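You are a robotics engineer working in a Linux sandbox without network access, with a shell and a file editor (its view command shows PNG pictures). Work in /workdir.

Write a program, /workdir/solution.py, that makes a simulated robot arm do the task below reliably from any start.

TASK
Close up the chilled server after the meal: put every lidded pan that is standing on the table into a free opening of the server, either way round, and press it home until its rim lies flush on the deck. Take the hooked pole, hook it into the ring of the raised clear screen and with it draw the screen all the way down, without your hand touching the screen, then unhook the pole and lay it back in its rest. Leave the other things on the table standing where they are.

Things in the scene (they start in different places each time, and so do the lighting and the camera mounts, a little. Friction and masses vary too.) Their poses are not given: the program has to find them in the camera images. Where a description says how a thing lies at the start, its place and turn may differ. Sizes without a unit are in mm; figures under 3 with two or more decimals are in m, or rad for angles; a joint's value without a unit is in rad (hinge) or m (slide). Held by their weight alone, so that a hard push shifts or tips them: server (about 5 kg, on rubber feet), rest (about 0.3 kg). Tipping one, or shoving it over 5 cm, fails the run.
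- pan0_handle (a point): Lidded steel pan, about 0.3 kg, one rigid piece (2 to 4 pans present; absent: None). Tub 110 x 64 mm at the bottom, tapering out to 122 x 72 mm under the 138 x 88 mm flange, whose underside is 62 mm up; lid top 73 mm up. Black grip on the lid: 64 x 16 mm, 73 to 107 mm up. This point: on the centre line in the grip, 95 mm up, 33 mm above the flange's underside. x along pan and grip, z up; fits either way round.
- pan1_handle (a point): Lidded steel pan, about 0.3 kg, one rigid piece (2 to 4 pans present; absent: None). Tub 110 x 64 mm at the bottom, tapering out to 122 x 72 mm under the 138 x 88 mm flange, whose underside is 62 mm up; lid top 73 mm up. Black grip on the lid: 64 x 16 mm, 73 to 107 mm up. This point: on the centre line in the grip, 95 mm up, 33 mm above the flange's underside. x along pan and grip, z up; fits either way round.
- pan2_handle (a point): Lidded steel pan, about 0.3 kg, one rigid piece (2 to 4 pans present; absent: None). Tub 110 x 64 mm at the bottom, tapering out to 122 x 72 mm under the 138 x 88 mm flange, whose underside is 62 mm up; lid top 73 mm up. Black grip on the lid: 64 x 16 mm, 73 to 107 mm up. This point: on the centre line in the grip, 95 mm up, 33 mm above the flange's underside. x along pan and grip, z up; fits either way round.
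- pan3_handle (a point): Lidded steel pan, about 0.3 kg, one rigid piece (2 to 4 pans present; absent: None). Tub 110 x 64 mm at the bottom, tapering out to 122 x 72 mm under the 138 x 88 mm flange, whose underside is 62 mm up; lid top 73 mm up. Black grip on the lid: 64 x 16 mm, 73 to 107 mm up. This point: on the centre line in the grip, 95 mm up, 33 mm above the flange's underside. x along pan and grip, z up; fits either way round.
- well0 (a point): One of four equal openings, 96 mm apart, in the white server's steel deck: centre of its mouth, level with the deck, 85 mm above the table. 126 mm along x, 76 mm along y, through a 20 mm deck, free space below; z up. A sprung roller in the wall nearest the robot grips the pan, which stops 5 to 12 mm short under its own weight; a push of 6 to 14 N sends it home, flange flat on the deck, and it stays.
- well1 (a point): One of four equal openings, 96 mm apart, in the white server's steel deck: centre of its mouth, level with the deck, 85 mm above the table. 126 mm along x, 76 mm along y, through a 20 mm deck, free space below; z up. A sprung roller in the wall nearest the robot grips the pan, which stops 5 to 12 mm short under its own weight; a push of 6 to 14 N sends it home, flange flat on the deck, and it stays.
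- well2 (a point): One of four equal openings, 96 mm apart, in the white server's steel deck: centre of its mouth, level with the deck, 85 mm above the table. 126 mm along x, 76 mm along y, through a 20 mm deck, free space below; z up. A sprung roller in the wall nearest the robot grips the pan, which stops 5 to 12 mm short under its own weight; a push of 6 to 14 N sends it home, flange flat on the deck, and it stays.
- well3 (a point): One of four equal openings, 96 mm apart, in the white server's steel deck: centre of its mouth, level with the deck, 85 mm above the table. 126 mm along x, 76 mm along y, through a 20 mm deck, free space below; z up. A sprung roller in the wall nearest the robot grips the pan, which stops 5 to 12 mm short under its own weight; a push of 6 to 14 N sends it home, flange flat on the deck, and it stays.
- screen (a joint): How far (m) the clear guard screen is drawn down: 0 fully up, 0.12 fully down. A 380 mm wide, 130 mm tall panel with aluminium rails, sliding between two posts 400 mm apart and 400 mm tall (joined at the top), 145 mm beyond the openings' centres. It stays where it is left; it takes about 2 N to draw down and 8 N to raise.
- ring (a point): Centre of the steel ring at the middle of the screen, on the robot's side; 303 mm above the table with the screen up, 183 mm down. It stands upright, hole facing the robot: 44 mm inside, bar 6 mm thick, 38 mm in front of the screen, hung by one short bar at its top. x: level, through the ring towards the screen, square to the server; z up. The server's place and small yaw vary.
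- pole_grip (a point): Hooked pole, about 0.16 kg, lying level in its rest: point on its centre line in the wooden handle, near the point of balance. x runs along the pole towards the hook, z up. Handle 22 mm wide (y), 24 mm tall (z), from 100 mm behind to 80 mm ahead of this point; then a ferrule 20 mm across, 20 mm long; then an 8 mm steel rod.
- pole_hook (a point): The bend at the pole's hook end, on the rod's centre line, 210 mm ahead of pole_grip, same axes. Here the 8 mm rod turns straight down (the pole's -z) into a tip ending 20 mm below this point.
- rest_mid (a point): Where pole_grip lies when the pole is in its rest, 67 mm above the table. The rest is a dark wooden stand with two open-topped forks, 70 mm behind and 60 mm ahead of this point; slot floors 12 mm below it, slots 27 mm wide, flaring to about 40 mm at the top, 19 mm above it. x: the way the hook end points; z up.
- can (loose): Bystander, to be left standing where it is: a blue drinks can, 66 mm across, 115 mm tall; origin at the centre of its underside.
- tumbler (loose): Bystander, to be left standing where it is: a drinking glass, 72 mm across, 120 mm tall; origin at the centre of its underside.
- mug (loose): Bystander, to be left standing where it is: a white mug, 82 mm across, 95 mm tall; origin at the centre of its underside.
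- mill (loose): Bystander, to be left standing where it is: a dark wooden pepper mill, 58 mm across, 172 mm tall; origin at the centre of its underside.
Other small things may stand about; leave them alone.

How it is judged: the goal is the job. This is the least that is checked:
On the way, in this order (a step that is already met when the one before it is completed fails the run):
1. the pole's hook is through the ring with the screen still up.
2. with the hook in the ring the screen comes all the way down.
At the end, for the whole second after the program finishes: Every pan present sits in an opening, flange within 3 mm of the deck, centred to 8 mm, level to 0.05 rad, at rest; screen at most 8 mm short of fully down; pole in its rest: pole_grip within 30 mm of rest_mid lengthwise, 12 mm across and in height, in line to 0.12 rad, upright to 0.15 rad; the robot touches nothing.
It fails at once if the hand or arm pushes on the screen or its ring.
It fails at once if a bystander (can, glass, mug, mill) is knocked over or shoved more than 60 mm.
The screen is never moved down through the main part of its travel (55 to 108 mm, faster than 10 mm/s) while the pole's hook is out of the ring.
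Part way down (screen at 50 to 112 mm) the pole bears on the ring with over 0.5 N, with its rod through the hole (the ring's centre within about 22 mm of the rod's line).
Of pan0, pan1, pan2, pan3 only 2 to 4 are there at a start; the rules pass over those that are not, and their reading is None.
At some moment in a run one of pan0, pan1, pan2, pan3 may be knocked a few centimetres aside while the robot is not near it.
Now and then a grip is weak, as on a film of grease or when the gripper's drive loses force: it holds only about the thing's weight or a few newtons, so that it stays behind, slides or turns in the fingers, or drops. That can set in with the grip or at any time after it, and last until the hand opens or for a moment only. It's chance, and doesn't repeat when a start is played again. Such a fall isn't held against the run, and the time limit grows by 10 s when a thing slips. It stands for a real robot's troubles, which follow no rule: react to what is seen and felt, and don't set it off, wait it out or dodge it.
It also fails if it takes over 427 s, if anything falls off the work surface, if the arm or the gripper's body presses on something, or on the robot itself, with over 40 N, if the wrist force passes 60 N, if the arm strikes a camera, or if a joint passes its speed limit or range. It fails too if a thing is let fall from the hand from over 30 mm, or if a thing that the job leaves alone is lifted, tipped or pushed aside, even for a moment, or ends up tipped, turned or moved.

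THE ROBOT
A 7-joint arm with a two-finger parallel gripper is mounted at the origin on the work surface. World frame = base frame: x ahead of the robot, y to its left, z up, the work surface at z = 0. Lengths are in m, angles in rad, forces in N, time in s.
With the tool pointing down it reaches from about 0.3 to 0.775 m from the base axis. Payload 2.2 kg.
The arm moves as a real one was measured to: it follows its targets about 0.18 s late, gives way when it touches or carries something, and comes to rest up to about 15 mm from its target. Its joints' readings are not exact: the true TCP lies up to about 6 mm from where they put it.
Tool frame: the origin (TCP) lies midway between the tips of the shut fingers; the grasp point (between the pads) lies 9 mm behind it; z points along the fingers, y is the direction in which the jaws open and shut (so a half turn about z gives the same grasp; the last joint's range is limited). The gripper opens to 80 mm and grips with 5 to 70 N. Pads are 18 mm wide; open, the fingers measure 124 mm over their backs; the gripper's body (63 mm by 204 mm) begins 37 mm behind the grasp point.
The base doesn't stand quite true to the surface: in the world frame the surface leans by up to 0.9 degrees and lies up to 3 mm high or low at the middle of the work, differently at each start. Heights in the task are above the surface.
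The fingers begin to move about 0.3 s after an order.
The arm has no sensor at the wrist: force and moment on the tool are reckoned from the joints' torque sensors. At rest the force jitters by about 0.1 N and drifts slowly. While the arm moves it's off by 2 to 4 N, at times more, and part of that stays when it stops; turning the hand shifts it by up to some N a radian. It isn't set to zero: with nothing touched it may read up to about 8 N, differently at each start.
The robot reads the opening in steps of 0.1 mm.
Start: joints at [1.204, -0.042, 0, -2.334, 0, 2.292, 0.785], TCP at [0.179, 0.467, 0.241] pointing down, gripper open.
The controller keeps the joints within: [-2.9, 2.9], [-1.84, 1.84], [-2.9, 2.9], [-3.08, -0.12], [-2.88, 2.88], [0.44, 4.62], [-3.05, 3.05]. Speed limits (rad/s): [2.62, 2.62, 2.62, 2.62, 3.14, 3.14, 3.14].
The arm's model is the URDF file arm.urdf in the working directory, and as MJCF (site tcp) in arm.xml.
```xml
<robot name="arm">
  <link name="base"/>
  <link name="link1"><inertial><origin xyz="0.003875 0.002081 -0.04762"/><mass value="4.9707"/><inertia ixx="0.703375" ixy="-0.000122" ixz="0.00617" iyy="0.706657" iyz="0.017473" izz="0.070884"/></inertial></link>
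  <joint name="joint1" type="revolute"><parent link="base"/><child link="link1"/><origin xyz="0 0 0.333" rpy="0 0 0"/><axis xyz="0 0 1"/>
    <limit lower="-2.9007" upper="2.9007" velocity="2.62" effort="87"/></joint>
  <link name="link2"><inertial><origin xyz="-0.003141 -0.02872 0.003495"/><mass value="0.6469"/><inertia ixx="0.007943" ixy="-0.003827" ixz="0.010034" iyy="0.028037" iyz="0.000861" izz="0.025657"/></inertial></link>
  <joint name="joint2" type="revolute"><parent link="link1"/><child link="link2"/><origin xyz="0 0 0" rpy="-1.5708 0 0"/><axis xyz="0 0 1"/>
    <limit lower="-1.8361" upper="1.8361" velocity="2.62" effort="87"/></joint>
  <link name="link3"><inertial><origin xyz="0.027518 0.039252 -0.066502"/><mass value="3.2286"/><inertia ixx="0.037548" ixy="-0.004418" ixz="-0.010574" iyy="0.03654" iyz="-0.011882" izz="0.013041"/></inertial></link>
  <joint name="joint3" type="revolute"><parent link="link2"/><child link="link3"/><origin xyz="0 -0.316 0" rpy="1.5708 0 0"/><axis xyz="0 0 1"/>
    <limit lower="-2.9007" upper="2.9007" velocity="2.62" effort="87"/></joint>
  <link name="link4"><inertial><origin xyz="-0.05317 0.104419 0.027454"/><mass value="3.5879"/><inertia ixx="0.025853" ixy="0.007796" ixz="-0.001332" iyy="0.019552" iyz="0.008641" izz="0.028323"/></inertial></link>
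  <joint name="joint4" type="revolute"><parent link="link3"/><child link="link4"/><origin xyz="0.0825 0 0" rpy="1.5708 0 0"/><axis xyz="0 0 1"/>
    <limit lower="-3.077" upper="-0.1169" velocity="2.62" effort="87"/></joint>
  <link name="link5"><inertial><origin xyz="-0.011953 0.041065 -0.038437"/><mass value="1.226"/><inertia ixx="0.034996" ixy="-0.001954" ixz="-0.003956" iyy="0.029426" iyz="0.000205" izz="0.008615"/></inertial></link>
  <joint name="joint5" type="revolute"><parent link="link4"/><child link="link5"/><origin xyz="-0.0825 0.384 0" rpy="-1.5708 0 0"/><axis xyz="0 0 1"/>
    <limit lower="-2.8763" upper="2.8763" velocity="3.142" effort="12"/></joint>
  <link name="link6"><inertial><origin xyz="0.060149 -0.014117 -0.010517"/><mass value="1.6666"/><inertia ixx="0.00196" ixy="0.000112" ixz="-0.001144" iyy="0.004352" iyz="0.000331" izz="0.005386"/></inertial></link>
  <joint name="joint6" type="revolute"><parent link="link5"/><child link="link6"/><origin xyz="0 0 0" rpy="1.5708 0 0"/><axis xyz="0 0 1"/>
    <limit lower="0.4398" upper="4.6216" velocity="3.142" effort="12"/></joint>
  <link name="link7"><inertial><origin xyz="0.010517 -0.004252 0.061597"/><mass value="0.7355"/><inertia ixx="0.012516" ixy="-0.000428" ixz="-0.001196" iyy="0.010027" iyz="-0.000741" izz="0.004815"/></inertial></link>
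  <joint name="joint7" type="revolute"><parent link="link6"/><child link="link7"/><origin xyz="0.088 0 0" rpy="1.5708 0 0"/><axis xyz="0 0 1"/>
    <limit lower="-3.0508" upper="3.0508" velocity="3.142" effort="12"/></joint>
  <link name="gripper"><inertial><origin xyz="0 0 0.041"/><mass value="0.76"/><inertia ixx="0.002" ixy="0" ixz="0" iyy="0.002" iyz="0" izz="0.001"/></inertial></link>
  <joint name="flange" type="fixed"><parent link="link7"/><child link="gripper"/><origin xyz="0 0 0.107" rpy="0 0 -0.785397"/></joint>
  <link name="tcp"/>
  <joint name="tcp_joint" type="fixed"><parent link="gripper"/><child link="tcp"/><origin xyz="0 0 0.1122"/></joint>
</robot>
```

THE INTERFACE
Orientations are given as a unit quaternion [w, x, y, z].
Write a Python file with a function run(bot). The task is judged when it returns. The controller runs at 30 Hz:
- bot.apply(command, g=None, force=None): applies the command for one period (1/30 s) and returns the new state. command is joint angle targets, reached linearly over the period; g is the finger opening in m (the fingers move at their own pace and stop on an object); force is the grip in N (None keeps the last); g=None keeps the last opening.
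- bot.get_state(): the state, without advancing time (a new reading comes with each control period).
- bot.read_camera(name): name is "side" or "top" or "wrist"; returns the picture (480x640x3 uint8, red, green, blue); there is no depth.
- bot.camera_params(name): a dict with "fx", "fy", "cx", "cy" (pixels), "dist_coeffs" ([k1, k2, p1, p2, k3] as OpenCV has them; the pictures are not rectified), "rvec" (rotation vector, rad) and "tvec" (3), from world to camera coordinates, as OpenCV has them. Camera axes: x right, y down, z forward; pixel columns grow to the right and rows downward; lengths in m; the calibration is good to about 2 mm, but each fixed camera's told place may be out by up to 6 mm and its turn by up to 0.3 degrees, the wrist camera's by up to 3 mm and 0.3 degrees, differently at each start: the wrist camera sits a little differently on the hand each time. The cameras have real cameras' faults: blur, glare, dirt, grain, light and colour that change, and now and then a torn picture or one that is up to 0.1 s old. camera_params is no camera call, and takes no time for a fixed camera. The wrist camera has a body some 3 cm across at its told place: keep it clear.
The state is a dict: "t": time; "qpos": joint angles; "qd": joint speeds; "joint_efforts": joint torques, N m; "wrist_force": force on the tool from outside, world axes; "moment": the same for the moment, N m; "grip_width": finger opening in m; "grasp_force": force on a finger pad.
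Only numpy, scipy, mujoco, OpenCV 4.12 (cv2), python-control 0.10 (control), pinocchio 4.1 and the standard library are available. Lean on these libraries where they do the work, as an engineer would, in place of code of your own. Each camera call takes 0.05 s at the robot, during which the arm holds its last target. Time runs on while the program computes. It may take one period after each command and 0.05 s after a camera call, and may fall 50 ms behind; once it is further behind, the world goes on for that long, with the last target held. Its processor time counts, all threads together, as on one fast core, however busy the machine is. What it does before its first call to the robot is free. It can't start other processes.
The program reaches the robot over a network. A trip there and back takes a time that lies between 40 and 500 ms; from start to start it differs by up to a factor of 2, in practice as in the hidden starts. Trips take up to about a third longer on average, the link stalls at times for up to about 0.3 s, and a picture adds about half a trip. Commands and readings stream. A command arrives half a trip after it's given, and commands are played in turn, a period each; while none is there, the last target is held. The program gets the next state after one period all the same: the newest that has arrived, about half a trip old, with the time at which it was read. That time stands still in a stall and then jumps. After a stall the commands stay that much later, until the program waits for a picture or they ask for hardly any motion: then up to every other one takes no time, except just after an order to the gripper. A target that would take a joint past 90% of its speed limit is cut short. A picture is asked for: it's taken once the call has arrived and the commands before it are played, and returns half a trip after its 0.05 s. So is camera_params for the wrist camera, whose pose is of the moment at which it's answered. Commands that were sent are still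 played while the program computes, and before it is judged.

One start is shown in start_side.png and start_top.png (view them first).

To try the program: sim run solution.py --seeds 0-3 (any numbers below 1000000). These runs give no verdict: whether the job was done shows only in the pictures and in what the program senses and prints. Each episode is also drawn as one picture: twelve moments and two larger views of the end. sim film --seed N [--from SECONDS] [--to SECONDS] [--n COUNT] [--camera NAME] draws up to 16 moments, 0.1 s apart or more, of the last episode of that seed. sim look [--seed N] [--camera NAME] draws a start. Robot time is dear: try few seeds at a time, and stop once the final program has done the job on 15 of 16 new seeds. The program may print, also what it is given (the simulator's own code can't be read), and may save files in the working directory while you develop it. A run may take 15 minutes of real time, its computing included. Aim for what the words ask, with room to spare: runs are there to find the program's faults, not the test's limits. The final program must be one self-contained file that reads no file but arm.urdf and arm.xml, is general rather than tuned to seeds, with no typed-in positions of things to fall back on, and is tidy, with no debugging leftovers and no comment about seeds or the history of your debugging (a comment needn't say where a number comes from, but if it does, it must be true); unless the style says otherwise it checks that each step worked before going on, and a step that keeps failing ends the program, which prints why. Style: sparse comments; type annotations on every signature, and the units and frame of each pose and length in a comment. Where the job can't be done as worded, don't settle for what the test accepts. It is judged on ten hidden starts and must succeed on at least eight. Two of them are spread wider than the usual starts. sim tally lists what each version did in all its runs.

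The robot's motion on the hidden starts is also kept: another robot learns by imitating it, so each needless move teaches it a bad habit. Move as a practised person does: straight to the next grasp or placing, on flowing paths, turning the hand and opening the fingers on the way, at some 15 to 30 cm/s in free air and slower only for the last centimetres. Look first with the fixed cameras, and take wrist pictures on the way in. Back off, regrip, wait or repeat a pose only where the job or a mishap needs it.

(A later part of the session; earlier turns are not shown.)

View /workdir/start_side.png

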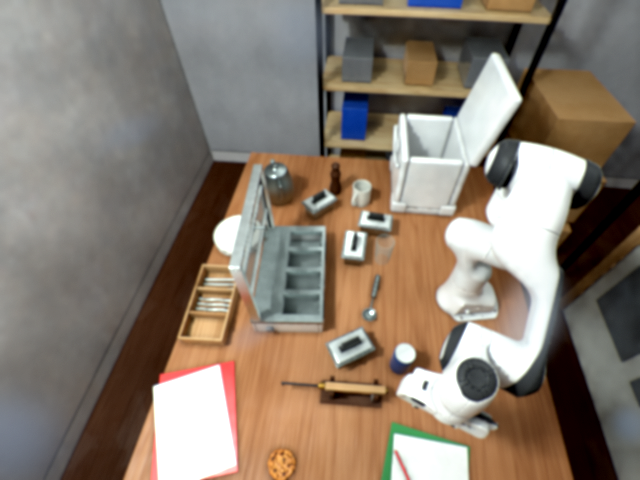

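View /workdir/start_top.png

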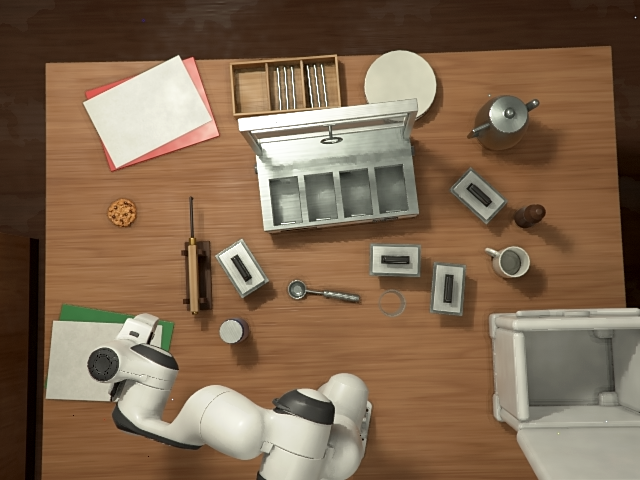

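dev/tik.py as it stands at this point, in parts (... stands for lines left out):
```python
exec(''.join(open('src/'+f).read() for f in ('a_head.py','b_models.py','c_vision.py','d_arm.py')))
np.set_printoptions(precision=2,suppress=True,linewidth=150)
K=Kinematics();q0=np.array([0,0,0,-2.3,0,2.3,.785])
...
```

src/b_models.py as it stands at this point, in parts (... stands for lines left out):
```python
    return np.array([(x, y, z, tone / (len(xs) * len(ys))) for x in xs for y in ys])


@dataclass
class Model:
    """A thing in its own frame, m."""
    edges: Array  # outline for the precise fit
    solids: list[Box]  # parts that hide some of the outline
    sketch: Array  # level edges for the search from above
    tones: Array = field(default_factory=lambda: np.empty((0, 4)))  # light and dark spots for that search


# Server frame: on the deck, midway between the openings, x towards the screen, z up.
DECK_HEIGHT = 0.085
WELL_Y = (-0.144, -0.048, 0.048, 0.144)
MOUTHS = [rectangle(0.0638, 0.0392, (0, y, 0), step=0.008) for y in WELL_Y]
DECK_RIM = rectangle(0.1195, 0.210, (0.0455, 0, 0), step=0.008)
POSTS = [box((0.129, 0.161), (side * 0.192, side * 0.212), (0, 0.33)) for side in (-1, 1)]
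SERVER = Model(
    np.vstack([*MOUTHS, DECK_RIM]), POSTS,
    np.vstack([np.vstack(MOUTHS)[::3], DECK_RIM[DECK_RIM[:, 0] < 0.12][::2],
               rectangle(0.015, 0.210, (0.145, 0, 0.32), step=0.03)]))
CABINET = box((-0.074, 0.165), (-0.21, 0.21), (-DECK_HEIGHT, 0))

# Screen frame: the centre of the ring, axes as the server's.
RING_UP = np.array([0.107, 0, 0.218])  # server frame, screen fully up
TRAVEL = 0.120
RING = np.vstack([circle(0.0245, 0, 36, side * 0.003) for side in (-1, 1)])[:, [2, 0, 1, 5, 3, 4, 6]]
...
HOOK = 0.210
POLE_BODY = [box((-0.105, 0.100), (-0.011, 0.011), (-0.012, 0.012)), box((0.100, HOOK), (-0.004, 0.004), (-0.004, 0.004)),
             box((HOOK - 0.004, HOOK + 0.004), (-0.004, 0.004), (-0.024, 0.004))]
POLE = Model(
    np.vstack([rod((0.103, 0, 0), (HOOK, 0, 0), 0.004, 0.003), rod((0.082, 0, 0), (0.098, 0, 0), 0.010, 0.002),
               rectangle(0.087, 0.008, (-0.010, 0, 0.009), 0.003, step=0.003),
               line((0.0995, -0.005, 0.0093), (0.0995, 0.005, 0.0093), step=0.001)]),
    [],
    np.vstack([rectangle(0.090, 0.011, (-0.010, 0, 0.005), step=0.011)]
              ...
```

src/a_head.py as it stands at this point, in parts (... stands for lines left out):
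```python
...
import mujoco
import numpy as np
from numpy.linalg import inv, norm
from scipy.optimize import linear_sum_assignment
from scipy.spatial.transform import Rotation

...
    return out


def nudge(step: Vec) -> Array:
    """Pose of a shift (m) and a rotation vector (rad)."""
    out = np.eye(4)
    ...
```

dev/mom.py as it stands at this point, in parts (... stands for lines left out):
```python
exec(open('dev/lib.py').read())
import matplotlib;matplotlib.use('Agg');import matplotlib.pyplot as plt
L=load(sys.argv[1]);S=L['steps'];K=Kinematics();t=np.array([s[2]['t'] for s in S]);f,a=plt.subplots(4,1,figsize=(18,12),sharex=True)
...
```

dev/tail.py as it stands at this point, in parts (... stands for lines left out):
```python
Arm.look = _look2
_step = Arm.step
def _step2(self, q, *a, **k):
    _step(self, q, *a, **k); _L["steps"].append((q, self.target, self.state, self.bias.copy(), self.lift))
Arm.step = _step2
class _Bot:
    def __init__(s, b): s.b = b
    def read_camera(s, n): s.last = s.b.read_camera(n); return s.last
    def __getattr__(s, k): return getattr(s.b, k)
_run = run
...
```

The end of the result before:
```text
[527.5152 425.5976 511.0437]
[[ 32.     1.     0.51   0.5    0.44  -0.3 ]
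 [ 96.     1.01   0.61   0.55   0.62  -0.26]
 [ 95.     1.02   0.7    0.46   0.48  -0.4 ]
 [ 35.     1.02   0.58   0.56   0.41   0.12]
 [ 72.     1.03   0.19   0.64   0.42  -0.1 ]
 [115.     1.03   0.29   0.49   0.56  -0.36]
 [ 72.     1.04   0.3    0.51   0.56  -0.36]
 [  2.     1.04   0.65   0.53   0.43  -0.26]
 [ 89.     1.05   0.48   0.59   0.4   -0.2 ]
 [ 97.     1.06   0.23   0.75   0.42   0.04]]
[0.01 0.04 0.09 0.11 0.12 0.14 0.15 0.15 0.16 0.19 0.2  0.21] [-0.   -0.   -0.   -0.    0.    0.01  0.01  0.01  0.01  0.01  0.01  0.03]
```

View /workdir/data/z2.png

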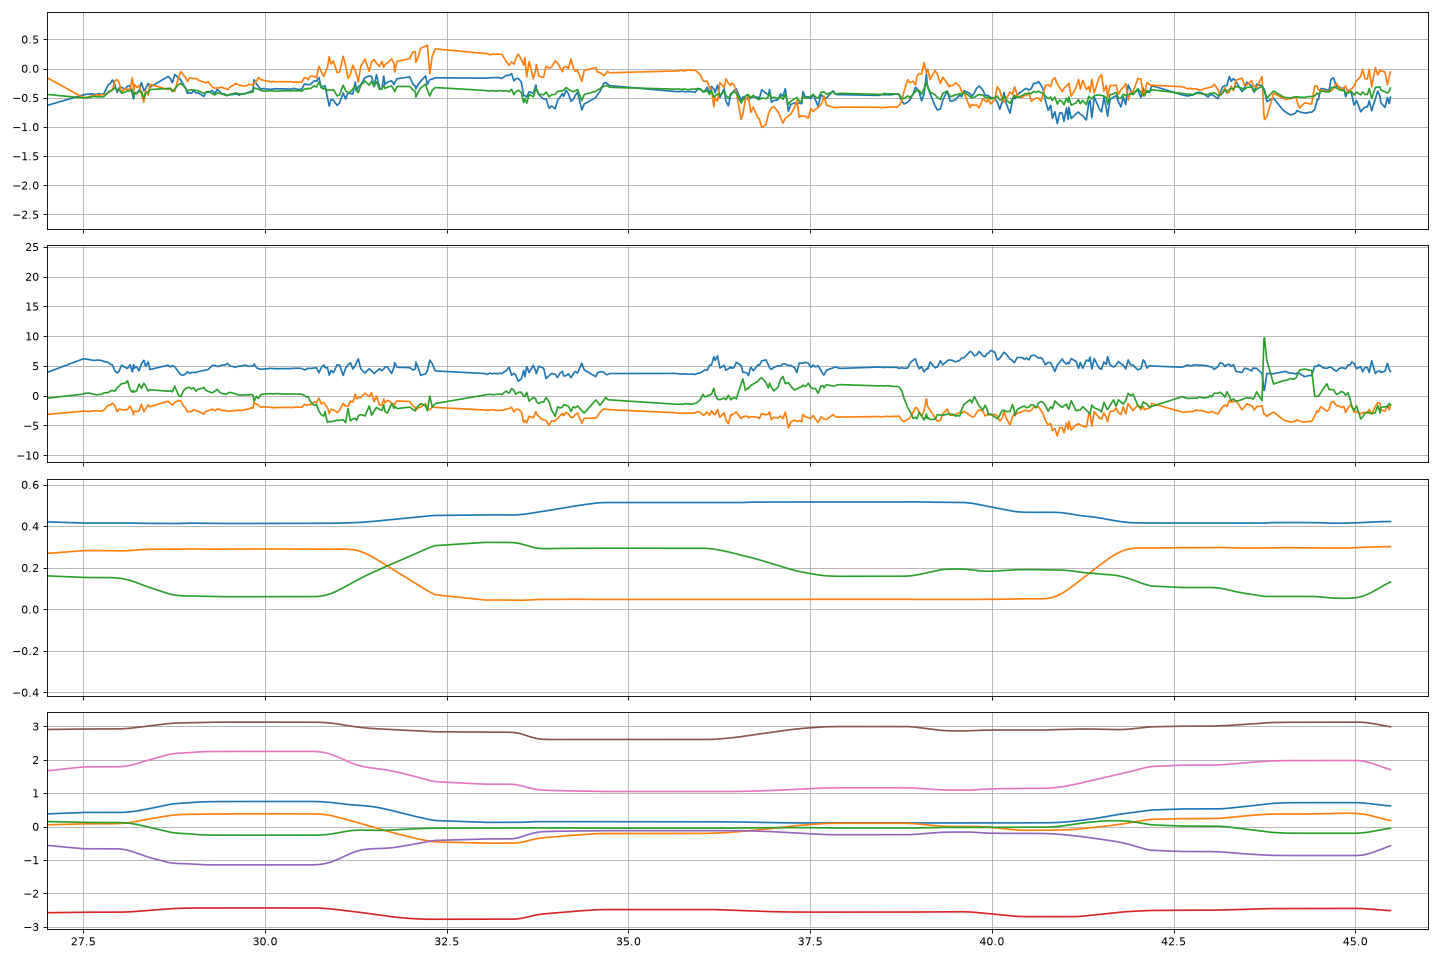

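```bash
cd /workdir; python - <<'E'
def rep(f,a,b):
    s=open('src/'+f).read();assert a in s,a;open('src/'+f,'w').write(s.replace(a,b))
rep('b_models.py','''               rectangle(0.087, 0.008, (-0.010, 0, 0.009), 0.003, step=0.003),
               line((0.0995, -0.005, 0.0093), (0.0995, 0.005, 0.0093), step=0.001)]),''',
'''               rectangle(0.0865, 0.008, (-0.0103, 0, 0.009), 0.003, step=0.004),
               line((0.0762, -0.007, 0.009), (0.0762, 0.007, 0.009), -0.003, step=0.001),
               line((0.1008, -0.004, 0.0095), (0.1008, 0.004, 0.0095), step=0.0005),
               line((HOOK, -0.0005, 0), (HOOK, 0.0005, 0), -0.0039, step=0.0001)]),''')
rep('e_scene.py','''def find_pans(top: View) -> list[Array]:
    found = search(top, PAN, pose((0.47, 0, PAN_HEIGHT)), (0.32, 0.64), np.arange(30) * np.pi / 30, count=6)
    return [pan for score, pan in found if score > 0.95]''','''def find_pans(top: View, server: Array) -> list[Array]:
    """Poses of the pans that stand on the table."""
    found = search(top, PAN, pose((0.47, 0, PAN_HEIGHT)), (0.32, 0.64), HALF_TURN, count=8)
    return [pan for score, pan in found if score > 0.86 and not inside(server, CABINET, pan[:3, 3], 0.02)]''')
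rep('e_scene.py','find_pans(top)','find_pans(top, self.server)')
rep('e_scene.py','def shell(','HALF_TURN = np.arange(-15, 15) * np.pi / 30\n\n\ndef shell(')
rep('e_scene.py','''self.find_bulk(top, side, joints)''','self.find_bulk(top, joints)')
rep('e_scene.py','''def find_bulk(self, top: View, side: View, joints''','def find_bulk(self, top: View, joints')
rep('e_scene.py','''        def greyness(view: View, points: Array) -> Array:
            colour = cv2.GaussianBlur(view.sample(view.project(points)), (0, 0), 0.8) + 8
            red = np.log(colour[..., 0] / colour[..., 2])
            return (np.median(red) - red) / (np.median(red) - np.percentile(red, 8))

''','')
rep('e_scene.py','''        grey = greyness(top, plan)
''','''        pixels = top.project(plan)
        colour = cv2.GaussianBlur(top.sample(pixels), (0, 0), 0.8) + 8
        red = np.log(colour[..., 0] / colour[..., 2])
        grey = (np.median(red) - red) / (np.median(red) - np.percentile(red, 8))
''')
rep('e_scene.py','norm(top.project(plan) - joint','norm(pixels - joint')
rep('e_scene.py','''Poses are kept as the top camera has them; shift leads to the arm's own frame.''','''Its poses carry the top camera's error of place.''')
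rep('d_arm.py','[0, 0, 1, 0, 1, 0, 0]','[0, 0, 0.5, 0, 1.5, 0, 0]')
s=open('src/d_arm.py').read()
s=s[:s.index('class Arm:')]+'''class Arm:
    """Plays hand tracks, leading the targets so that the soft, sticky arm ends up on them."""

    def __init__(self, bot: Any, kinematics: Kinematics) -> None:
        self.bot, self.kin = bot, kinematics
        self.state = bot.get_state()
        self.sliding = np.zeros(7)  # which way friction was last overcome, -1 to 1
        self.bias = np.zeros(7)  # learnt joint torque error, N m
        self.lift = self.lift_wanted = 0.0  # upward force fed forward at the hand, N
        self.gripper: dict[str, float] = {}  # order that goes out with the next command
        self.recent: deque[Array] = deque([self.q], maxlen=30)  # joint angles lately aimed at, rad
        self.at_rest = True  # whether the newest reading shows the end of the last move
        self.wrist_lens = bot.camera_params("wrist")
        self.mount = inv(self.hand) @ camera_pose(self.wrist_lens)  # wrist camera, hand frame

    @property
    def q(self) -> Array:
        return np.array(self.state["qpos"])

    @property
    def hand(self) -> Array:
        """As last read."""
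        return self.kin.hand(self.q)

    @property
    def start(self) -> Array:
        """Joint angles (rad) from which the next move begins."""
        return self.q if self.at_rest else self.recent[-1]

    @property
    def here(self) -> Array:
        """Hand pose from which the next move begins."""
        return self.kin.hand(self.start)

    @property
    def width(self) -> float:
        return float(self.state["grip_width"])

    @property
    def force(self) -> Array:
        """On the hand from outside, world axes, N."""
        return np.array(self.state["wrist_force"])

    def look(self, name: str = "wrist") -> View:
        image = self.bot.read_camera(name)
        self.state, self.at_rest = self.bot.get_state(), True
        if name != "wrist":
            return View(image, self.bot.camera_params(name))
        view = View(image, self.wrist_lens, self.hand @ self.mount)
        view.hand = placed(self.hand, hand_in_view(self.width))
        return view

    def order(self, opening: float | None = None, lift: float | None = None) -> None:
        """Set the fingers' opening (m) or the upward force at the hand (N), from the next command on."""
        if opening is not None:
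            self.gripper = {"g": opening, "force": GRIP}
        if lift is not None:
            self.lift_wanted = lift

    def step(self, q: Array, speed: Array, accel: Array, learn: bool) -> None:
        """One period towards joint angles q (rad), moving at speed (rad/s) and accel (rad/s2)."""
        hand = self.kin.hand(q)
        jac = self.kin.jacobian(carry(hand, np.array([0, 0, FLANGE_HEIGHT])))
        spring = JOINT_SPRING + jac.T @ FLANGE_SPRING @ jac
        self.sliding = np.clip(self.sliding + np.clip(speed * PERIOD / 4e-4, -0.6, 0.6), -1, 1)
        self.lift += np.clip(self.lift_wanted - self.lift, -3, 3)
        self.recent.append(q)
        if learn:
            gaps = np.array(self.recent) - self.q
            gap = gaps[np.argmin(norm(gaps, axis=1))]
            calm = np.exp(-norm(self.state["qd"]) / 0.35)
            self.bias = np.clip(self.bias + 1.3 * PERIOD * calm * np.clip(spring @ gap, -1, 1), -1.2, 1.2)
        inertia = np.zeros(7)
        mujoco.mj_makeM(self.kin.model, self.kin.data)
        mujoco.mj_mulM(self.kin.model, self.kin.data, inertia, accel)
        torque = (inertia + (JOINT_DAMPER + jac.T @ FLANGE_DAMPER @ jac) @ speed + FRICTION * self.sliding
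                  + self.bias + self.kin.jacobian(hand[:3, 3])[2] * self.lift)
        low, high = self.kin.model.jnt_range.T
        self.state = self.bot.apply(np.clip(q + np.linalg.solve(spring, torque), low + 0.02, high - 0.02), **self.gripper)
        self.gripper = {}

    def joint_track(self, track: Array) -> Array | None:
        """Joint angles (rad) for a hand track, or None if the arm cannot follow it."""
        joints = [self.start]
        for hand, stride in zip(track_poses(track), norm(np.diff(track, axis=0, prepend=track[:1]), axis=1)):
            joints.append(self.kin.solve(hand, joints[-1], 3, min(0.1, 8 * stride)))
        joints = np.array([*joints, joints[-1]])
        if min(map(self.kin.margin, joints)) < 0.03:
            return None
        excess = np.abs(np.diff(joints, axis=0)).max() / PERIOD / JOINT_RATE
        if excess > 1:
            slower = np.linspace(0, len(joints) - 1, int(len(joints) * excess))
            joints = make_interp_spline(np.arange(len(joints)), joints)(slower)
        return joints

    def follow(self, track: Array, stop: Callable[[], bool] | None = None, free: float = 1.0,
               cue: tuple[float, float] | None = None) -> bool:
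        """Play a hand track; False if stop() ended it early.

        free: the share of the track that is clear of contact.
        cue: when to order the fingers (s from the start, or from the end if negative) and to what opening (m).
        """
        joints = self.joint_track(track)
        if joints is None:
            raise Failure("a move is out of the arm's reach")
        speeds = np.gradient(joints, PERIOD, axis=0)
        accels = np.gradient(speeds, PERIOD, axis=0)
        self.recent.append(joints[0])
        self.at_rest = False
        for i in range(1, len(joints)):
            if cue and i == max(1, round(cue[0] / PERIOD) % len(joints)):
                self.order(opening=cue[1])
            self.step(joints[i], speeds[i], accels[i], i <= free * len(joints))
            if stop and stop():
                for share in np.linspace(1, 0, 6):
                    self.step(self.recent[-1] + share * speeds[i] * PERIOD, share * speeds[i], np.zeros(7), False)
                self.wait(0.6)
                self.at_rest = True
                return False
        return True

    def move(self, legs: Sequence[tuple[Array, float]], blend: float = 0.6, **options: Any) -> bool:
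        return self.follow(make_track(self.here, legs, blend), **options)

    def wait(self, seconds: float, until: Callable[[], bool] | None = None) -> bool:
        """Stay put for at most seconds; True as soon as until() holds."""
        for _ in range(round(seconds / PERIOD)):
            if until and until():
                return True
            self.step(self.recent[-1], np.zeros(7), np.zeros(7), False)
        return False

    def grips(self, width: float) -> bool:
        """Wait for the closing fingers; True if they stop on something width (m) wide."""
        self.wait(2.0, lambda: self.state["grasp_force"] > 1 or self.width < width - 0.004)
        self.at_rest = True
        return abs(self.width - width) < 0.004

    def release(self, opening: float) -> None:
        """Ease off and open the fingers to opening (m), giving them time to leave the thing."""
        self.order(opening, lift=0)
        self.wait(FINGER_DELAY + 0.1)
'''
s=s.replace("FAST = 0.27  # m/s\n","JOINT_RATE = 1.9  # rad/s\nFAST = 0.27  # m/s\nGRIP = 70.0  # N\nFINGER_DELAY = 0.3  # s\n").replace("PERIOD = 1 / 30\n","FLANGE_HEIGHT = 0.1122  # above the TCP, m\nPERIOD = 1 / 30\n")
open('src/d_arm.py','w').write(s)
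rep('a_head.py','from scipy.optimize','from scipy.interpolate import make_interp_spline\nfrom scipy.optimize')

s=open('src/f_task.py').read()
head=s[:s.index('    # -- looking')]
head=head.replace("""        start = self.arm.hand
""","""        start = self.arm.here
""").replace("""        self.pole_in_rest = True
""","""        self.pole: Array | None = scene.pole  # None while it is in the hand
""").replace("""        if self.pole_in_rest:
            things.append((self.rest, POLE_POINTS))
""","""        things.append((self.rest, FORK_POINTS))
        if self.pole is not None:
            things.append((self.pole, POLE_POINTS))
""").replace("""POLE_POINTS = shell([*POLE_BODY[:2], box((-0.078, -0.062), (-0.03, 0.03), (0, 0.019)), box((0.052, 0.068), (-0.03, 0.03), (0, 0.019))], 0.02)""",
"""POLE_POINTS = shell(POLE_BODY[:2], 0.02)
FORK_POINTS = shell([box((x - 0.008, x + 0.008), (-0.03, 0.03), (-0.02, 0.019)) for x in (-0.07, 0.06)], 0.02)""")
head=head.replace("        self.rest = scene.pole\n","        self.rest = scene.pole.copy()\n")
head=head.replace("3 * abs(x - 0.015)","4 * abs(x - BALANCE)").replace("(0.015, 0.035, -0.015, -0.04)","(BALANCE, 0.02, 0.035, -0.02, -0.04)").replace("ATTEMPTS = 4\n","ATTEMPTS = 4\nBALANCE = 0.0  # the pole's centre of mass along its x, m\n")
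head=head.replace("        self.pans = list(scene.pans)\n","        self.pans = list(scene.pans)\n        self.drop: float | None = None  # how far the screen was last seen to be down, m\n")
body='''    def table(self, height: float, near: Array) -> Array:
        """The pose near, laid parallel to the table and height (m) above it."""
        local = inv(self.server) @ near
        return self.server @ pose((*local[:2, 3], height - DECK_HEIGHT), yaw_of(local))

    # -- looking

    def adopt(self, told: Array, seen: Array) -> None:
        """Move what is known only from the top camera by the error found at one thing (poses told and seen)."""
        change = pose(seen[:3, 3] - told[:3, 3])
        self.shift = change @ self.shift
        self.pans = [change @ pan for pan in self.pans]
        self.rest, self.pole = change @ self.rest, change @ self.pole
        if not self.server_seen:
            self.server = change @ self.server

    def see_server(self, view: View, blockers: Sequence[Box] = ()) -> bool:
        hidden = [*blockers, *(part for pan in self.seated.values() for part in placed(pan, PAN_BODY))]
        if self.server_seen:
            span, heights, sigma = 0.008, (0,), (0.003, 0.003, 0.003, 0.006, 0.006, 0.008)
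        else:
            span, heights, sigma = 0.028, (0, -0.006, 0.006), (0.004, 0.004, 0.006, 0.012, 0.012, 0.015)
        steps = sorted(np.arange(-span, span + 1e-6, 0.002), key=abs)
        guesses = [self.server @ shifted(step) for step in product(steps, steps, heights)]
        found = best_fit(view, SERVER.edges, guesses, sigma, SERVER.solids, hidden)
        log("server", view, found, SERVER.edges)  #DEV
        if found.support < 0.5 or found.count < 40:
            return False
        if not self.server_seen:
            self.adopt(self.server, found.pose)
        self.server, self.server_seen = found.pose, True
        return True

    def see_pan(self, view: View, planes: Sequence[Array], half: float) -> Array | None:
        """Pose of a pan lying in the xy plane of one of the given poses, within half (m) of it."""
        matches = [(score - 2 * norm(guess[:2, 3] - plane[:2, 3]), guess) for plane in planes
                   for score, guess in search(view, PAN, plane, (half, half), HALF_TURN, count=2)
                   if score > 0.7 and not any(norm(guess[:2, 3] - pan[:2, 3]) < 0.04 for pan in self.seated.values())]
        loose = len(planes) > 1
        small = (0, -0.002, 0.002)
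        steps = list(product(small, small, (0, -0.005, 0.005, -0.01, 0.01) if loose else (0, -0.005, 0.005), (0,), (0,), (0, -0.03, 0.03)))
        sigma = (0.004, 0.004, 0.008, 0.08, 0.08, 0.04) if loose else (0.004, 0.004, 0.004, 0.01, 0.01, 0.04)
        fits = [best_fit(view, PAN.edges, [guess @ nudge(step) for step in steps], sigma, PAN.solids)
                for _, guess in sorted(matches, key=lambda match: -match[0])[:8 if loose else 1]]
        found = max(fits, key=lambda f: f.support, default=None)
        if found: log("pan %.2f" % max(m[0] for m in matches), view, found, PAN.edges)  #DEV
        return found.pose if found and found.support > 0.5 else None

    def see_pole(self, view: View, near: Array, half: float, turn: float) -> Array | None:
        """Pose of the pole lying within half (m) and turn (rad) of pose near."""
        score, guess = search(view, POLE, near, (half, half), np.arange(-turn, turn, 0.02), 0.002)[0]
        steps = product((0, -0.002, 0.002, -0.004, 0.004, -0.006, 0.006), (0, -0.001, 0.001), (0, -0.003, 0.003))
        found = best_fit(view, POLE.edges, [guess @ shifted(step) for step in steps], (0.004, 0.004, 0.002, 0.003, 0.003, 0.03))
        log("pole %.2f" % score, view, found, POLE.edges)  #DEV
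        return found.pose if score > 0.8 and found.support > 0.5 else None

    def see_slipped(self, view: View, model: Model, held: Array, pitch: float, slide: float) -> Fit:
        """Find a thing last known at held (hand frame), pitched by up to pitch (rad) and slid by up to slide (m)."""
        pad = self.arm.hand @ shifted((0, 0, PAD))
        slid = np.array([inv(shifted((0, 0, PAD))) @ held @ shifted((x, 0, z))
                         for x, z in product(np.arange(-slide, slide, 0.002), np.arange(-0.018, 0.011, 0.002))])
        turns = sorted(np.arange(-pitch, pitch, 0.04), key=abs)
        guesses = np.concatenate([[self.arm.hand @ held], *(pad @ nudge((0, 0, 0, 0, turn, 0)) @ slid for turn in turns)])
        found = best_fit(view, model.edges, guesses, (0.003, 0.001, 0.003, 0.01, 0.05, 0.005), model.solids, tries=12)
        log("slipped", view, found, model.edges)  #DEV
        return found

    def see_held_pan(self, view: View, held: Array) -> Array | None:
        """Pose in the hand frame of the pan last known at held."""
        small = (0, -0.002, 0.002, -0.004, 0.004)
        found = best_fit(view, PAN.edges, [self.arm.hand @ held @ shifted(step) for step in product(small, repeat=3)],
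                         (0.004, 0.004, 0.004, 0.015, 0.03, 0.01), PAN.solids)
        log("held", view, found, PAN.edges)  #DEV
        if found.support < 0.58:
            found = max(found, self.see_slipped(view, PAN, held, 0.4, 0.012), key=lambda f: f.support)
        return inv(self.arm.hand) @ found.pose if found.support > 0.42 else None

    # -- pans

    def well(self, index: int) -> Array:
        """Pose of a pan that is home in an opening."""
        return self.server @ pose((0, WELL_Y[index], PAN_SEAT))

    def free_wells(self) -> list[int]:
        return [index for index in range(len(WELL_Y)) if index not in self.seated]

    def plan_pan(self, pan: Array) -> list[PanPlan]:
        """The cheapest way to put a pan into each free opening."""
        now, points, wells = hand_vector(self.arm.here), self.obstacles(pan), self.free_wells()
        ends, plans = list(product(wells, (0, np.pi))), []
        for grasp in PAN_GRASPS:
            boxes, pick = hand_boxes(grasp.opening)[:4], pan @ grasp.hand
            places = [self.well(index) @ pose(yaw=turn) @ grasp.hand for index, turn in ends]
            at_pick = grasp.effort + self.crowding([raised(pick, z) for z in (0, 0.06, 0.13)], boxes, points).max()
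            at_place = self.crowding([raised(place, z) for place in places for z in (0.04, 0.09)], boxes, points)
            a = hand_vector(pick)
            for (index, turn), place, crowding in zip(ends, places, at_place.reshape(-1, 2).max(1)):
                b = hand_vector(place)
                wound_up = sum(abs(v[3] - np.arctan2(v[1], v[0]) - np.pi / 4) > 2.7 for v in (a, b))
                turning = abs(a[3] - now[3]) + abs(b[3] - a[3]) + 0.5 * abs(b[3])
                cost = at_pick + crowding + 9 * wound_up + 0.08 * turning + norm((a - b)[:2]) ** 2
                plans.append(PanPlan(cost, grasp, index, turn))
        return [min((plan for plan in plans if plan.well == index), key=lambda plan: plan.cost) for index in wells]

    def assign(self) -> PanPlan:
        """Plan for the first of the loose pans that leaves the others openings that suit them."""
        if len(self.pans) > len(self.free_wells()):
            raise Failure("there are more pans than free openings")
        plans = [self.plan_pan(pan) for pan in self.pans]
        plan = plans[0][linear_sum_assignment([[plan.cost for plan in row] for row in plans])[1][0]]
        say("plan", "%.3f" % plan.cost, hand_vector(plan.grasp.hand), plan.well, plan.turn)  #DEV
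        return plan

    def approach_pan(self) -> PanPlan | None:
        """Go above the first loose pan and find it in the wrist picture."""
        plan = self.assign()
        opening = plan.grasp.opening
        self.travel(raised(self.pans[0] @ plan.grasp.hand, HOVER), self.floor() + 0.04, hand_boxes(opening),
                    self.obstacles(), cue=(0.4, opening))
        for half in (0.075, 0.11):
            seen = self.see_pan(self.arm.look(), [self.pans[0]], half)
            if seen is not None:
                break
        else:
            return None
        moved = offset(self.pans[0], seen)
        knocked = norm(moved[:2]) > (0.014 if self.server_seen else 0.032) or abs(moved[5]) > 0.12
        say("moved", moved, knocked)  #DEV
        if not knocked:
            self.adopt(self.pans[0], seen)
        self.pans[0] = seen
        return self.assign() if knocked else plan

    def grip(self, pick: Array, grasp: Grasp) -> None:
        """Come down the fingers' line, or straight down if they lean, to hand pose pick, and shut them."""
        arm = self.arm
        aside = offset(arm.here, raised(pick, arm.here[2, 3] - pick[2, 3]))
        legs = [(raised(pick, 0.045), 0.16), (raised(pick, 0.012), 0.12), (pick, 0.06)]
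        if norm(aside[:3]) > 0.025 or norm(aside[3:]) > 0.2:
            legs[0] = (raised(pick, HOVER), 0.2)
        if abs(arm.width - grasp.opening) > 0.005:
            arm.order(grasp.opening)
            arm.wait(FINGER_DELAY)
        arm.move(legs, 0.45, cue=(-FINGER_DELAY, 0.0))

    def insert_pan(self, pan: Array, plan: PanPlan) -> bool:
        """Carry the gripped pan, which stood at pose pan, to its opening and press it home; False if it is lost."""
        arm, width = self.arm, self.arm.width
        home = pose(yaw=plan.turn)
        held = inv(plan.grasp.hand @ shifted(offset(pan @ plan.grasp.hand, arm.hand)[:3] * (1, 0, 1)))

        def lost() -> bool:
            if arm.width > width - 0.006:
                self.last_held = arm.hand @ held
            return arm.width <= width - 0.006

        def hand_at(height: float) -> Array:
            return self.well(plan.well) @ shifted((0, 0, height)) @ home @ inv(held)

        def short() -> float:
            return offset(self.well(plan.well), arm.hand @ held)[2]

        self.last_held = pan
        arm.order(lift=PAN_WEIGHT)
        if not self.travel(hand_at(0.087), self.floor() + 0.022 + PAN_HEIGHT - held[2, 3],
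                           [*hand_boxes(width), *placed(held, PAN_BODY[:2])], self.obstacles(), stop=lost):
            return False
        for _ in range(ATTEMPTS):
            view = arm.look()
            if lost():
                return False
            seen = self.see_held_pan(view, held)
            if seen is None or not self.see_server(view, placed(arm.hand @ seen, PAN_BODY)):
                continue
            held, free_force = seen, arm.force[2]
            legs = [(hand_at(0.072), 0.08), (hand_at(0.055), 0.06), (hand_at(0.012), 0.11), (hand_at(0), 0.07)]
            if (arm.move(legs, 0.35, stop=lambda: lost() or (short() > 0.03 and arm.force[2] - free_force > 12), free=0.4)
                    and arm.wait(1.0, lambda: short() < 0.04) and self.press(plan.well, held, free_force)):
                return True
            if lost():
                return False
            arm.order(lift=PAN_WEIGHT)
            if not arm.move([(hand_at(0.087), 0.12)], 0.4, stop=lost, free=0):
                return False
        raise Failure("a pan will not go into its opening")

    def press(self, index: int, held: Array, free_force: float) -> bool:
        """Press until the picture shows the flange on the deck. held: the pan, hand frame; free_force in N."""
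        arm = self.arm
        well = self.well(index)
        home = well @ pose(yaw=np.pi * (abs(yaw_of(inv(well) @ arm.hand @ held)) > np.pi / 2))
        small = (0, -0.002, 0.002)
        for push in (PRESS, PRESS + 6, PRESS + 12):
            arm.order(lift=-push)
            arm.wait(0.35)
            view = arm.look()
            guesses = [home @ shifted(step) for step in product(small, small, np.arange(-0.002, 0.03, 0.002))]
            found = best_fit(view, PAN.edges, [arm.hand @ held, *guesses], (0.003, 0.003, 0.004, 0.015, 0.02, 0.02), PAN.solids)
            seen, felt = offset(home, found.pose), offset(home, arm.hand @ held)
            log("seated", view, found, PAN.edges); say("short", seen, "by fk", felt, "F %.1f" % (arm.force[2] - free_force))  #DEV
            error = seen if found.support > 0.45 else felt
            if error[2] < 0.002 and norm(error[:2]) < 0.008 and norm(error[3:5]) < 0.045 and arm.force[2] - free_force > 15:
                self.seated[index] = well
                return True
            if arm.width < 0.01 or error[2] > 0.03:
                break
        return False

    def find_fallen_pan(self) -> Array | None:
        """Look for the pan that left the fingers at last_held: on the table, on the deck or askew between."""
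        arm = self.arm
        spot = self.table(PAN_HEIGHT, self.last_held)
        height = max(0.18, min(0.25, self.last_held[2, 3] + 0.06))
        if inside(self.server, CABINET, spot[:3, 3], 0.05):
            height = 0.255
        above = pose((*spot[:2, 3], spot[2, 3] - PAN_HEIGHT + height), yaw_of(arm.here))
        ahead = max(0, carry(inv(self.server), above[:3, 3])[0] + 0.02) if height > 0.25 else 0
        above[:3, 3] -= ahead * self.server[:3, 0]
        arm.order(0.044, lift=0)
        self.travel(above, above[2, 3], hand_boxes(0.044), self.obstacles())
        view = arm.look()
        flat = [raised(spot, z) for z in (0, 0.03, 0.06, DECK_HEIGHT) if z < height - 0.13]
        tilts = [nudge((0, 0, 0, tilt * np.cos(way), tilt * np.sin(way), 0))
                 for tilt, way in product((0.25, 0.5), np.arange(8) * np.pi / 4)]
        for planes in (flat, [plane @ tilt for plane in flat for tilt in tilts]):
            seen = self.see_pan(view, planes, 0.11)
            if seen is not None and all(norm(seen[:2, 3] - pan[:2, 3]) > 0.04 for pan in self.pans):
                return seen
        return None

    def survey_pans(self) -> None:
        """Swing the arm out of the top camera's way and list the loose pans afresh."""
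        arm = self.arm
        arm.order(0.044, lift=0)
        self.travel(self.parking, self.floor() + 0.13, hand_boxes(0.044), self.obstacles())
        self.pans = [self.table(PAN_HEIGHT, self.shift @ pan) for pan in find_pans(arm.look("top"), self.scene.server)]

    def seat_pans(self) -> None:
        arm, plan, mishaps = self.arm, None, 0
        total = len(self.seated) + len(self.pans)
        while self.pans:
            if plan is None:
                self.pans.sort(key=lambda pan: norm(pan[:2, 3] - arm.here[:2, 3]))
                plan = self.approach_pan()
            fallen = None
            if plan is not None:
                pan = self.last_held = self.pans.pop(0)
                self.grip(pan @ plan.grasp.hand, plan.grasp)
                if arm.grips(plan.grasp.width) and self.insert_pan(pan, plan):
                    arm.release(plan.grasp.opening)
                    plan = None
                    continue
                print("A pan slipped from the fingers")
                say("pan lost at", self.last_held[:3, 3], "w", arm.width)  #DEV
                arm.release(plan.grasp.opening)
                fallen = self.find_fallen_pan()
            mishaps += 1
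            if mishaps > 2 * ATTEMPTS:
                raise Failure("the pans keep getting away")
            if fallen is None:
                plan = None
                self.survey_pans()
            else:
                self.pans.insert(0, fallen)
                plan = self.assign()
        if len(self.seated) < total:
            raise Failure("a pan is not to be found standing anywhere")

    # -- pole and screen

    def ring(self, drop: float) -> Array:
        """Pose of the ring with the screen drawn down by drop, m."""
        return self.server @ pose(RING_UP - [0, 0, drop])

    def choose_pole_grasp(self) -> Grasp:
        points, kin = self.obstacles(self.pole), self.arm.kin
        picks = [self.pole @ pose(roll=grasp.roll) @ grasp.hand for grasp in POLE_GRASPS]
        costs = self.crowding(picks, hand_boxes(0.05), points) + [grasp.effort for grasp in POLE_GRASPS]
        for number in np.argsort(costs):
            lowest = self.ring(TRAVEL) @ pose((-HOOK - 0.03, 0, 0)) @ POLE_GRASPS[number].hand
            if all(kin.margin(kin.solve(hand, self.arm.q)) > 0.14 for hand in (picks[number], lowest)):
                say("pole grasp", hand_vector(POLE_GRASPS[number].hand), POLE_GRASPS[number].roll, clearance(np.array([picks[number]]), hand_boxes(0.05), points))  #DEV
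                return POLE_GRASPS[number]
        raise Failure("no grasp of the pole lets the arm reach the ring")

    def approach_pole(self) -> Grasp:
        grasp = self.choose_pole_grasp()
        hover = raised(self.pole @ pose(roll=grasp.roll) @ grasp.hand, HOVER + 0.01)
        self.travel(hover, self.floor() + 0.04, hand_boxes(grasp.opening), self.obstacles(), cue=(0.4, grasp.opening))
        return grasp

    def find_pole_in_rest(self) -> bool:
        """Look down at the rest; True if the pole lies in it."""
        for _ in range(2):
            seen = self.see_pole(self.arm.look(), self.table(POLE_HEIGHT, self.rest), 0.04, 0.15)
            if seen is not None:
                say("pole vs rest", offset(self.rest, seen))  #DEV
                self.pole = seen
                return True
        return False

    def pick_pole(self, grasp: Grasp) -> Hold | None:
        arm = self.arm
        lying = self.pole @ pose(roll=grasp.roll)
        self.grip(lying @ grasp.hand, grasp)
        arm.wait(0.35)
        view = arm.look()
        if not arm.grips(grasp.width):
            arm.release(grasp.opening)
            return None
        log_grasp(arm, lying @ grasp.hand)  #DEV
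        held = inv(grasp.hand @ nudge(offset(lying @ grasp.hand, arm.hand) * (1, 0, 1, 0, 1, 0)))
        small = np.array([0, -1, 1, -2, 2, -3, 3]) * 0.001
        guesses = [arm.hand @ held @ shifted((x, y, 0)) for x, y in product(small, small)]
        found = best_fit(view, POLE.edges, guesses, (0.002, 0.003, 0.0007, 0.003, 0.001, 0.006))
        log("gripped", view, found, POLE.edges); say("held", offset(np.eye(4), held), offset(arm.hand, found.pose))  #DEV
        self.pole = None
        arm.order(lift=POLE_WEIGHT)
        return Hold(inv(arm.hand) @ found.pose if found.support > 0.45 else held, arm.width)

    def check_hold(self, view: View, hold: Hold) -> bool:
        """Bring hold up to date; False if the pole has slipped or is gone."""
        arm = self.arm
        if hold.lost(arm.width):
            return False
        found = fit(view, POLE.edges, arm.hand @ hold.pose, (0.0004, 0.001, 0.0003, 0.003, 0.01, 0.004), reach=4)
        ends = fit(view, POLE_STEPS, found.pose, [1e-5] * 6, reach=1.5)
        change = offset(arm.hand @ hold.pose, found.pose)
        log("hold", view, found, POLE.edges); say("change", change, "ends %.2f" % ends.support)  #DEV
        if found.support > 0.5 and ends.support > 0.4 and abs(change[4]) < 0.025:
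            hold.pose = inv(arm.hand) @ found.pose
            return True
        slipped = self.see_slipped(view, POLE, hold.pose, 1.0, 0.04)
        change = offset(arm.hand @ hold.pose, slipped.pose)
        say("slip", change)  #DEV
        if slipped.support < 0.45 or (norm(change[:3]) < 0.002 and abs(change[4]) < 0.025):
            return slipped.support >= 0.45
        print("The pole slipped in the fingers")
        hold.pose = inv(arm.hand) @ slipped.pose
        return False

    def see_screen(self, view: View, hold: Hold, drops: Vec) -> Array | None:
        """Pose of the ring, with the screen drawn down by one of drops (m)."""
        hidden = placed(self.arm.hand @ hold.pose, POLE_BODY)
        if not self.see_server(view, hidden):
            return None
        found = best_fit(view, SCREEN, [self.ring(drop) for drop in drops], (0.0005, 0.002, 0.004, 0.005, 0.002, 0.003),
                         blockers=hidden)
        log("screen %.4f" % -offset(self.ring(0), found.pose)[2], view, found, SCREEN)  #DEV
        if found.support < 0.45 or found.count < 25:
            return None
        self.drop = -offset(self.ring(0), found.pose)[2]
        return found.pose

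    def vantage(self, hold: Hold, drop: float) -> Array:
        """Hand pose short of the ring, tipped up so that the wrist camera sees it; drop in m."""
        ready = hold.hand_for(self.ring(drop), -0.04, 0.02)
        for pitch in (0.58, 0.5, 0.42, 0.35) if drop < 0.05 else (0.35,):
            hand = pose(ready[:3, 3], yaw_of(self.server), -pitch)
            if self.arm.kin.margin(self.arm.kin.solve(hand, self.arm.q)) > 0.15:
                return hand
        return ready

    def hook_ring(self, hold: Hold) -> Array | None:
        """Thread the hook through the ring and return the ring's pose; None if the pole slips first."""
        arm = self.arm
        expected = self.drop or 0.0

        def lost() -> bool:
            return hold.lost(arm.width)

        clear = raised(arm.here, self.floor() + 0.04 - arm.here[2, 3])
        if not arm.move([(clear, 0.2), (self.vantage(hold, expected), FAST)], 0.65, stop=lost):
            return None
        for attempt in range(ATTEMPTS):
            view = arm.look()
            if not self.check_hold(view, hold):
                return None
            reach = 0.04 if attempt < 2 else TRAVEL
            ring = self.see_screen(view, hold, sorted(np.arange(max(0, expected - reach), min(TRAVEL, expected + reach), 0.001),
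                                                      key=lambda drop: abs(drop - expected)))
            if ring is None:
                continue
            free_force = arm.force
            legs = [(hold.hand_for(ring, -0.032, THREAD), 0.15), (hold.hand_for(ring, HOOK_DEPTH, THREAD), 0.06)]
            if arm.move(legs, 0.4, stop=lambda: lost() or (free_force - arm.force) @ ring[:3, 0] > 9):
                view = arm.look()
                steady = self.check_hold(view, hold)
                hook = offset(ring, arm.hand @ hold.pose @ shifted((HOOK, 0, 0)))
                say("hook vs ring", hook)  #DEV
                if steady and hook[0] > 0.009 and norm(hook[1:3]) < 0.019:
                    return ring
                if not steady:
                    self.unhook(hold, ring)
                    return None
            if lost() or not arm.move([(arm.here @ hold.pose @ shifted((-0.05, 0, 0)) @ inv(hold.pose), 0.08),
                                       (self.vantage(hold, expected), 0.15)], 0.4, stop=lost, free=0):
                return None
        raise Failure("the hook will not go through the ring")

    def draw_screen(self, hold: Hold, ring: Array) -> bool:
        """Draw the hooked screen down and unhook; True if it is seen to be down."""
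        arm = self.arm
        bottom = ring @ shifted((0, 0, self.drop - TRAVEL))
        down = False
        for overshoot in (0.010, 0.018, 0.026):
            legs = [(hold.hand_for(ring, HOOK_DEPTH, -BEARING), 0.09), (hold.hand_for(bottom, HOOK_DEPTH, 0.005 - BEARING), 0.12),
                    (hold.hand_for(bottom, HOOK_DEPTH, -BEARING - overshoot), 0.06)]
            if not (arm.move(legs, 0.4, stop=lambda: hold.lost(arm.width), free=0)
                    and arm.move([(hold.hand_for(bottom, HOOK_DEPTH, THREAD), 0.1)], 0.3, free=0)):
                return False
            view = arm.look()
            steady = self.check_hold(view, hold)
            seen = self.see_screen(view, hold, np.arange(TRAVEL + 0.002, self.drop - 0.005, -0.001))
            if seen is None and steady:
                self.drop = TRAVEL
            ring = bottom @ shifted((0, 0, TRAVEL - min(self.drop, TRAVEL)))
            down = self.drop > TRAVEL - 0.004
            if down or not steady:
                break
        self.unhook(hold, ring)
        return down

    def unhook(self, hold: Hold, ring: Array) -> None:
        """Level the pole about its hook, centre the hook in the ring at pose ring, and draw it out."""
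        arm = self.arm
        if hold.lost(arm.width):
            return
        now = offset(ring, arm.here @ hold.pose @ shifted((HOOK, 0, 0)))
        legs = []
        if now[0] > -0.008:
            legs = [(ring @ pose((HOOK_DEPTH, 0, THREAD), pitch=share * now[4]) @ shifted((-HOOK, 0, 0)) @ inv(hold.pose), 0.1)
                    for share in np.linspace(1, 0, 2 + int(abs(now[4]) / 0.12))[1:]]
        if abs(now[4]) > 0.05 and legs:
            arm.move(legs, 0.3, free=0)
            legs = []
        arm.move([*legs, (hold.hand_for(ring, -0.03, THREAD), 0.09)], 0.3, stop=lambda: hold.lost(arm.width), free=0)

    def lay_pole(self, hold: Hold, grasp: Grasp) -> None:
        """Lay the pole in its rest and lift the hand off it."""
        arm = self.arm
        home = self.rest @ pose(roll=grasp.roll)
        boxes = [*hand_boxes(arm.width), *placed(hold.pose, POLE_BODY)]
        if not hold.lost(arm.width) and self.travel(raised(home @ inv(hold.pose), 0.05), self.floor() + 0.045, boxes,
                                                    self.obstacles(), stop=lambda: hold.lost(arm.width)):
            self.check_hold(arm.look(), hold)
            if not hold.lost(arm.width):
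                place = home @ inv(hold.pose)
                arm.move([(raised(place, 0.035), 0.1), (raised(place, 0.01), 0.08), (raised(place, -0.001), 0.05)], 0.4, free=0.4)
        arm.release(grasp.opening)
        self.travel(raised(home @ grasp.hand, HOVER + 0.01), self.floor() + 0.02, hand_boxes(grasp.opening), self.obstacles())

    def work(self) -> None:
        if not self.pans:
            raise Failure("no pan is to be seen on the table")
        for _ in range(ATTEMPTS):
            self.seat_pans()
            grasp = self.approach_pole()
            self.pans = [self.table(PAN_HEIGHT, self.shift @ pan) for pan in find_pans(self.arm.look("top"), self.scene.server)]
            if not self.pans or not self.free_wells():
                break
        if not self.find_pole_in_rest():
            raise Failure("the pole is not in its rest")
        self.shift, self.rest = shifted(self.pole[:3, 3] - self.scene.pole[:3, 3]), self.pole.copy()
        for _ in range(ATTEMPTS):
            hold = self.pick_pole(grasp)
            ring = self.hook_ring(hold) if hold else None
            down = ring is not None and self.draw_screen(hold, ring)
            self.lay_pole(hold or Hold(inv(grasp.hand), np.inf), grasp)
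            if not self.find_pole_in_rest():
                raise Failure("the pole is not in its rest")
            if down:
                return
        raise Failure("the screen will not come down")


def run(bot: Any) -> None:
    try:
        Job(bot).work()
    except Failure as reason:
        print(f"Stopped: {reason}")
    else:
        print("Done: pans seated, screen down, pole in its rest")
'''
head=head.replace("PAN_GRASPS = [Grasp",'''@dataclass
class PanPlan:
    cost: float  # in m of travel
    grasp: Grasp
    well: int
    turn: float  # of the pan in its opening: none or a half turn, rad


@dataclass
class Hold:
    """The pole in the fingers."""
    pose: Array  # hand frame
    width: float  # m

    def lost(self, width: float) -> bool:
        return width < self.width - 0.005

    def hand_for(self, ring: Array, ahead: float, up: float) -> Array:
        """Hand pose with the pole level and its bend ahead of and above the centre of pose ring, m."""
        return ring @ shifted((ahead - HOOK, 0, up)) @ inv(self.pose)


PAN_GRASPS = [Grasp''',1).replace("ATTEMPTS = 4\n","""ATTEMPTS = 4
THREAD = 0.009  # the rod above the ring's centre when the hook is centred in the hole, m
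BEARING = 0.018  # the rod below the ring's centre when it bears on the ring, m
HOOK_DEPTH = 0.017  # the hook beyond the ring, m
""").replace("        self.drop: float","        self.last_held = np.eye(4)  # where a pan was when last felt in the fingers\n        self.parking = arm.hand\n        self.drop: float")
open('src/f_task.py','w').write(head+body)
rep('a_head.py','def nudge(','''def shifted(xyz: Vec) -> Array:
    """Pose of a shift (m) without a turn."""
    out = np.eye(4)
    out[:3, 3] = xyz
    return out


def nudge(''')
rep('b_models.py','''POLE = Model(''','''POLE_STEPS = np.vstack([line((0.0762, -0.007, 0.009), (0.0762, 0.007, 0.009), -0.003, step=0.001),
                        line((0.1008, -0.004, 0.0095), (0.1008, 0.004, 0.0095), step=0.0005)])  # ends of handle and ferrule
POLE = Model(''')
rep('b_models.py','''               line((0.0762, -0.007, 0.009), (0.0762, 0.007, 0.009), -0.003, step=0.001),
               line((0.1008, -0.004, 0.0095), (0.1008, 0.004, 0.0095), step=0.0005),
               line((HOOK''','''               POLE_STEPS, line((HOOK''')
E
sed -i 's/_L\["steps"\].append((q, self.target,/_L["steps"].append((q, _B[0].cmd,/; s/^    def read_camera/    def apply(s, c, **k): s.cmd = c; return s.b.apply(c, **k)\n    def read_camera/' dev/tail.py
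sh build.sh
cat > dev/tp.py <<'E'
exec(open('dev/lib.py').read())
L=load(0)
for i in (8,14):
    v=view_of(L['pics'][i]);r=Job.see_pole(None,v,pose((.39,.28,.074),.2,-.008),.04,.15);print(eul(r))
v=view_of(L['pics'][9]);_,px,_=v.outline(POLE_STEPS[[7,20]],pose((.4333,.0466,.3241),-.0888,-.2475));print(px)
v=view_of(L['pics'][8]);print(v.outline(POLE.edges[-5:-4],r)[0],carry(r,np.array([HOOK,0,0])))
E
python dev/tp.py
cat > dev/com_tail.py <<'E'
def _work(self):
    arm=self.arm;grasp=self.approach_pole();self.server=raised(self.server,0.006);self.find_pole_in_rest()
    for k in range(2):
        hold=self.pick_pole(grasp);p=arm.hand@hold.pose;arm.move([(raised(arm.here,.005),.02)],.3);arm.wait(1.2);R=[]
        def rec():R.append(np.r_[arm.state["wrist_force"],arm.state["moment"],arm.width]);return False
        arm.wait(1.2,rec);a=np.mean(R,0);arm.order(.05);arm.wait(1.3);R=[];arm.wait(1.2,rec);d=a-np.mean(R,0)
        print(d,np.std(R,0),"com x",d[3:6]@p[:3,1]/-d[2]+carry(inv(p),arm.hand[:3,3])[0])
        arm.order(lift=0);self.pole=self.rest=p;arm.move([(raised(arm.here,.05),.2)],.3);arm.wait(.5)
Job.work=_work
E
cat dev/sol_dev.py dev/com_tail.py > dev/com.py; sim run dev/com.py --seeds 0
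```

```text
[ 0.3921  0.287   0.0775  0.2128 -0.0085 -0.0001]
[ 0.3969  0.2901  0.0773  0.2223 -0.0085 -0.0002]
[[308.3584 187.1101]
 [311.705  133.1887]]
[[0.6046 0.3371 0.0816]] [0.6017 0.3364 0.0791]
seed 0: ran (22.32 s, 0.33 s of it while the program computed)
  peaks (forces smoothed over 0.04 s; joint_speed as a share of its limit): {'wrist_N': 1.77, 'joint_speed': 0.41}
  printed:
    [ 0.3648  2.1063 -1.1501  0.3371  0.0308  0.1081 -0.0283] [0.0424 0.0592 0.0528 0.0096 0.0073 0.0052 0.    ] com x -0.03282759613466317
    [-0.8681  0.4666 -1.8161  0.0483  0.2621  0.0857 -0.0283] [0.0623 0.0581 0.058  0.0052 0.0093 0.0059 0.    ] com x 0.13967860286788775
    Done: pans seated, screen down, pole in its rest
    LOG /workdir/data/run_1799223124509287575.pkl
seed 0 drawn, picture: /workdir/pics/film_43_0.png
1 run
```

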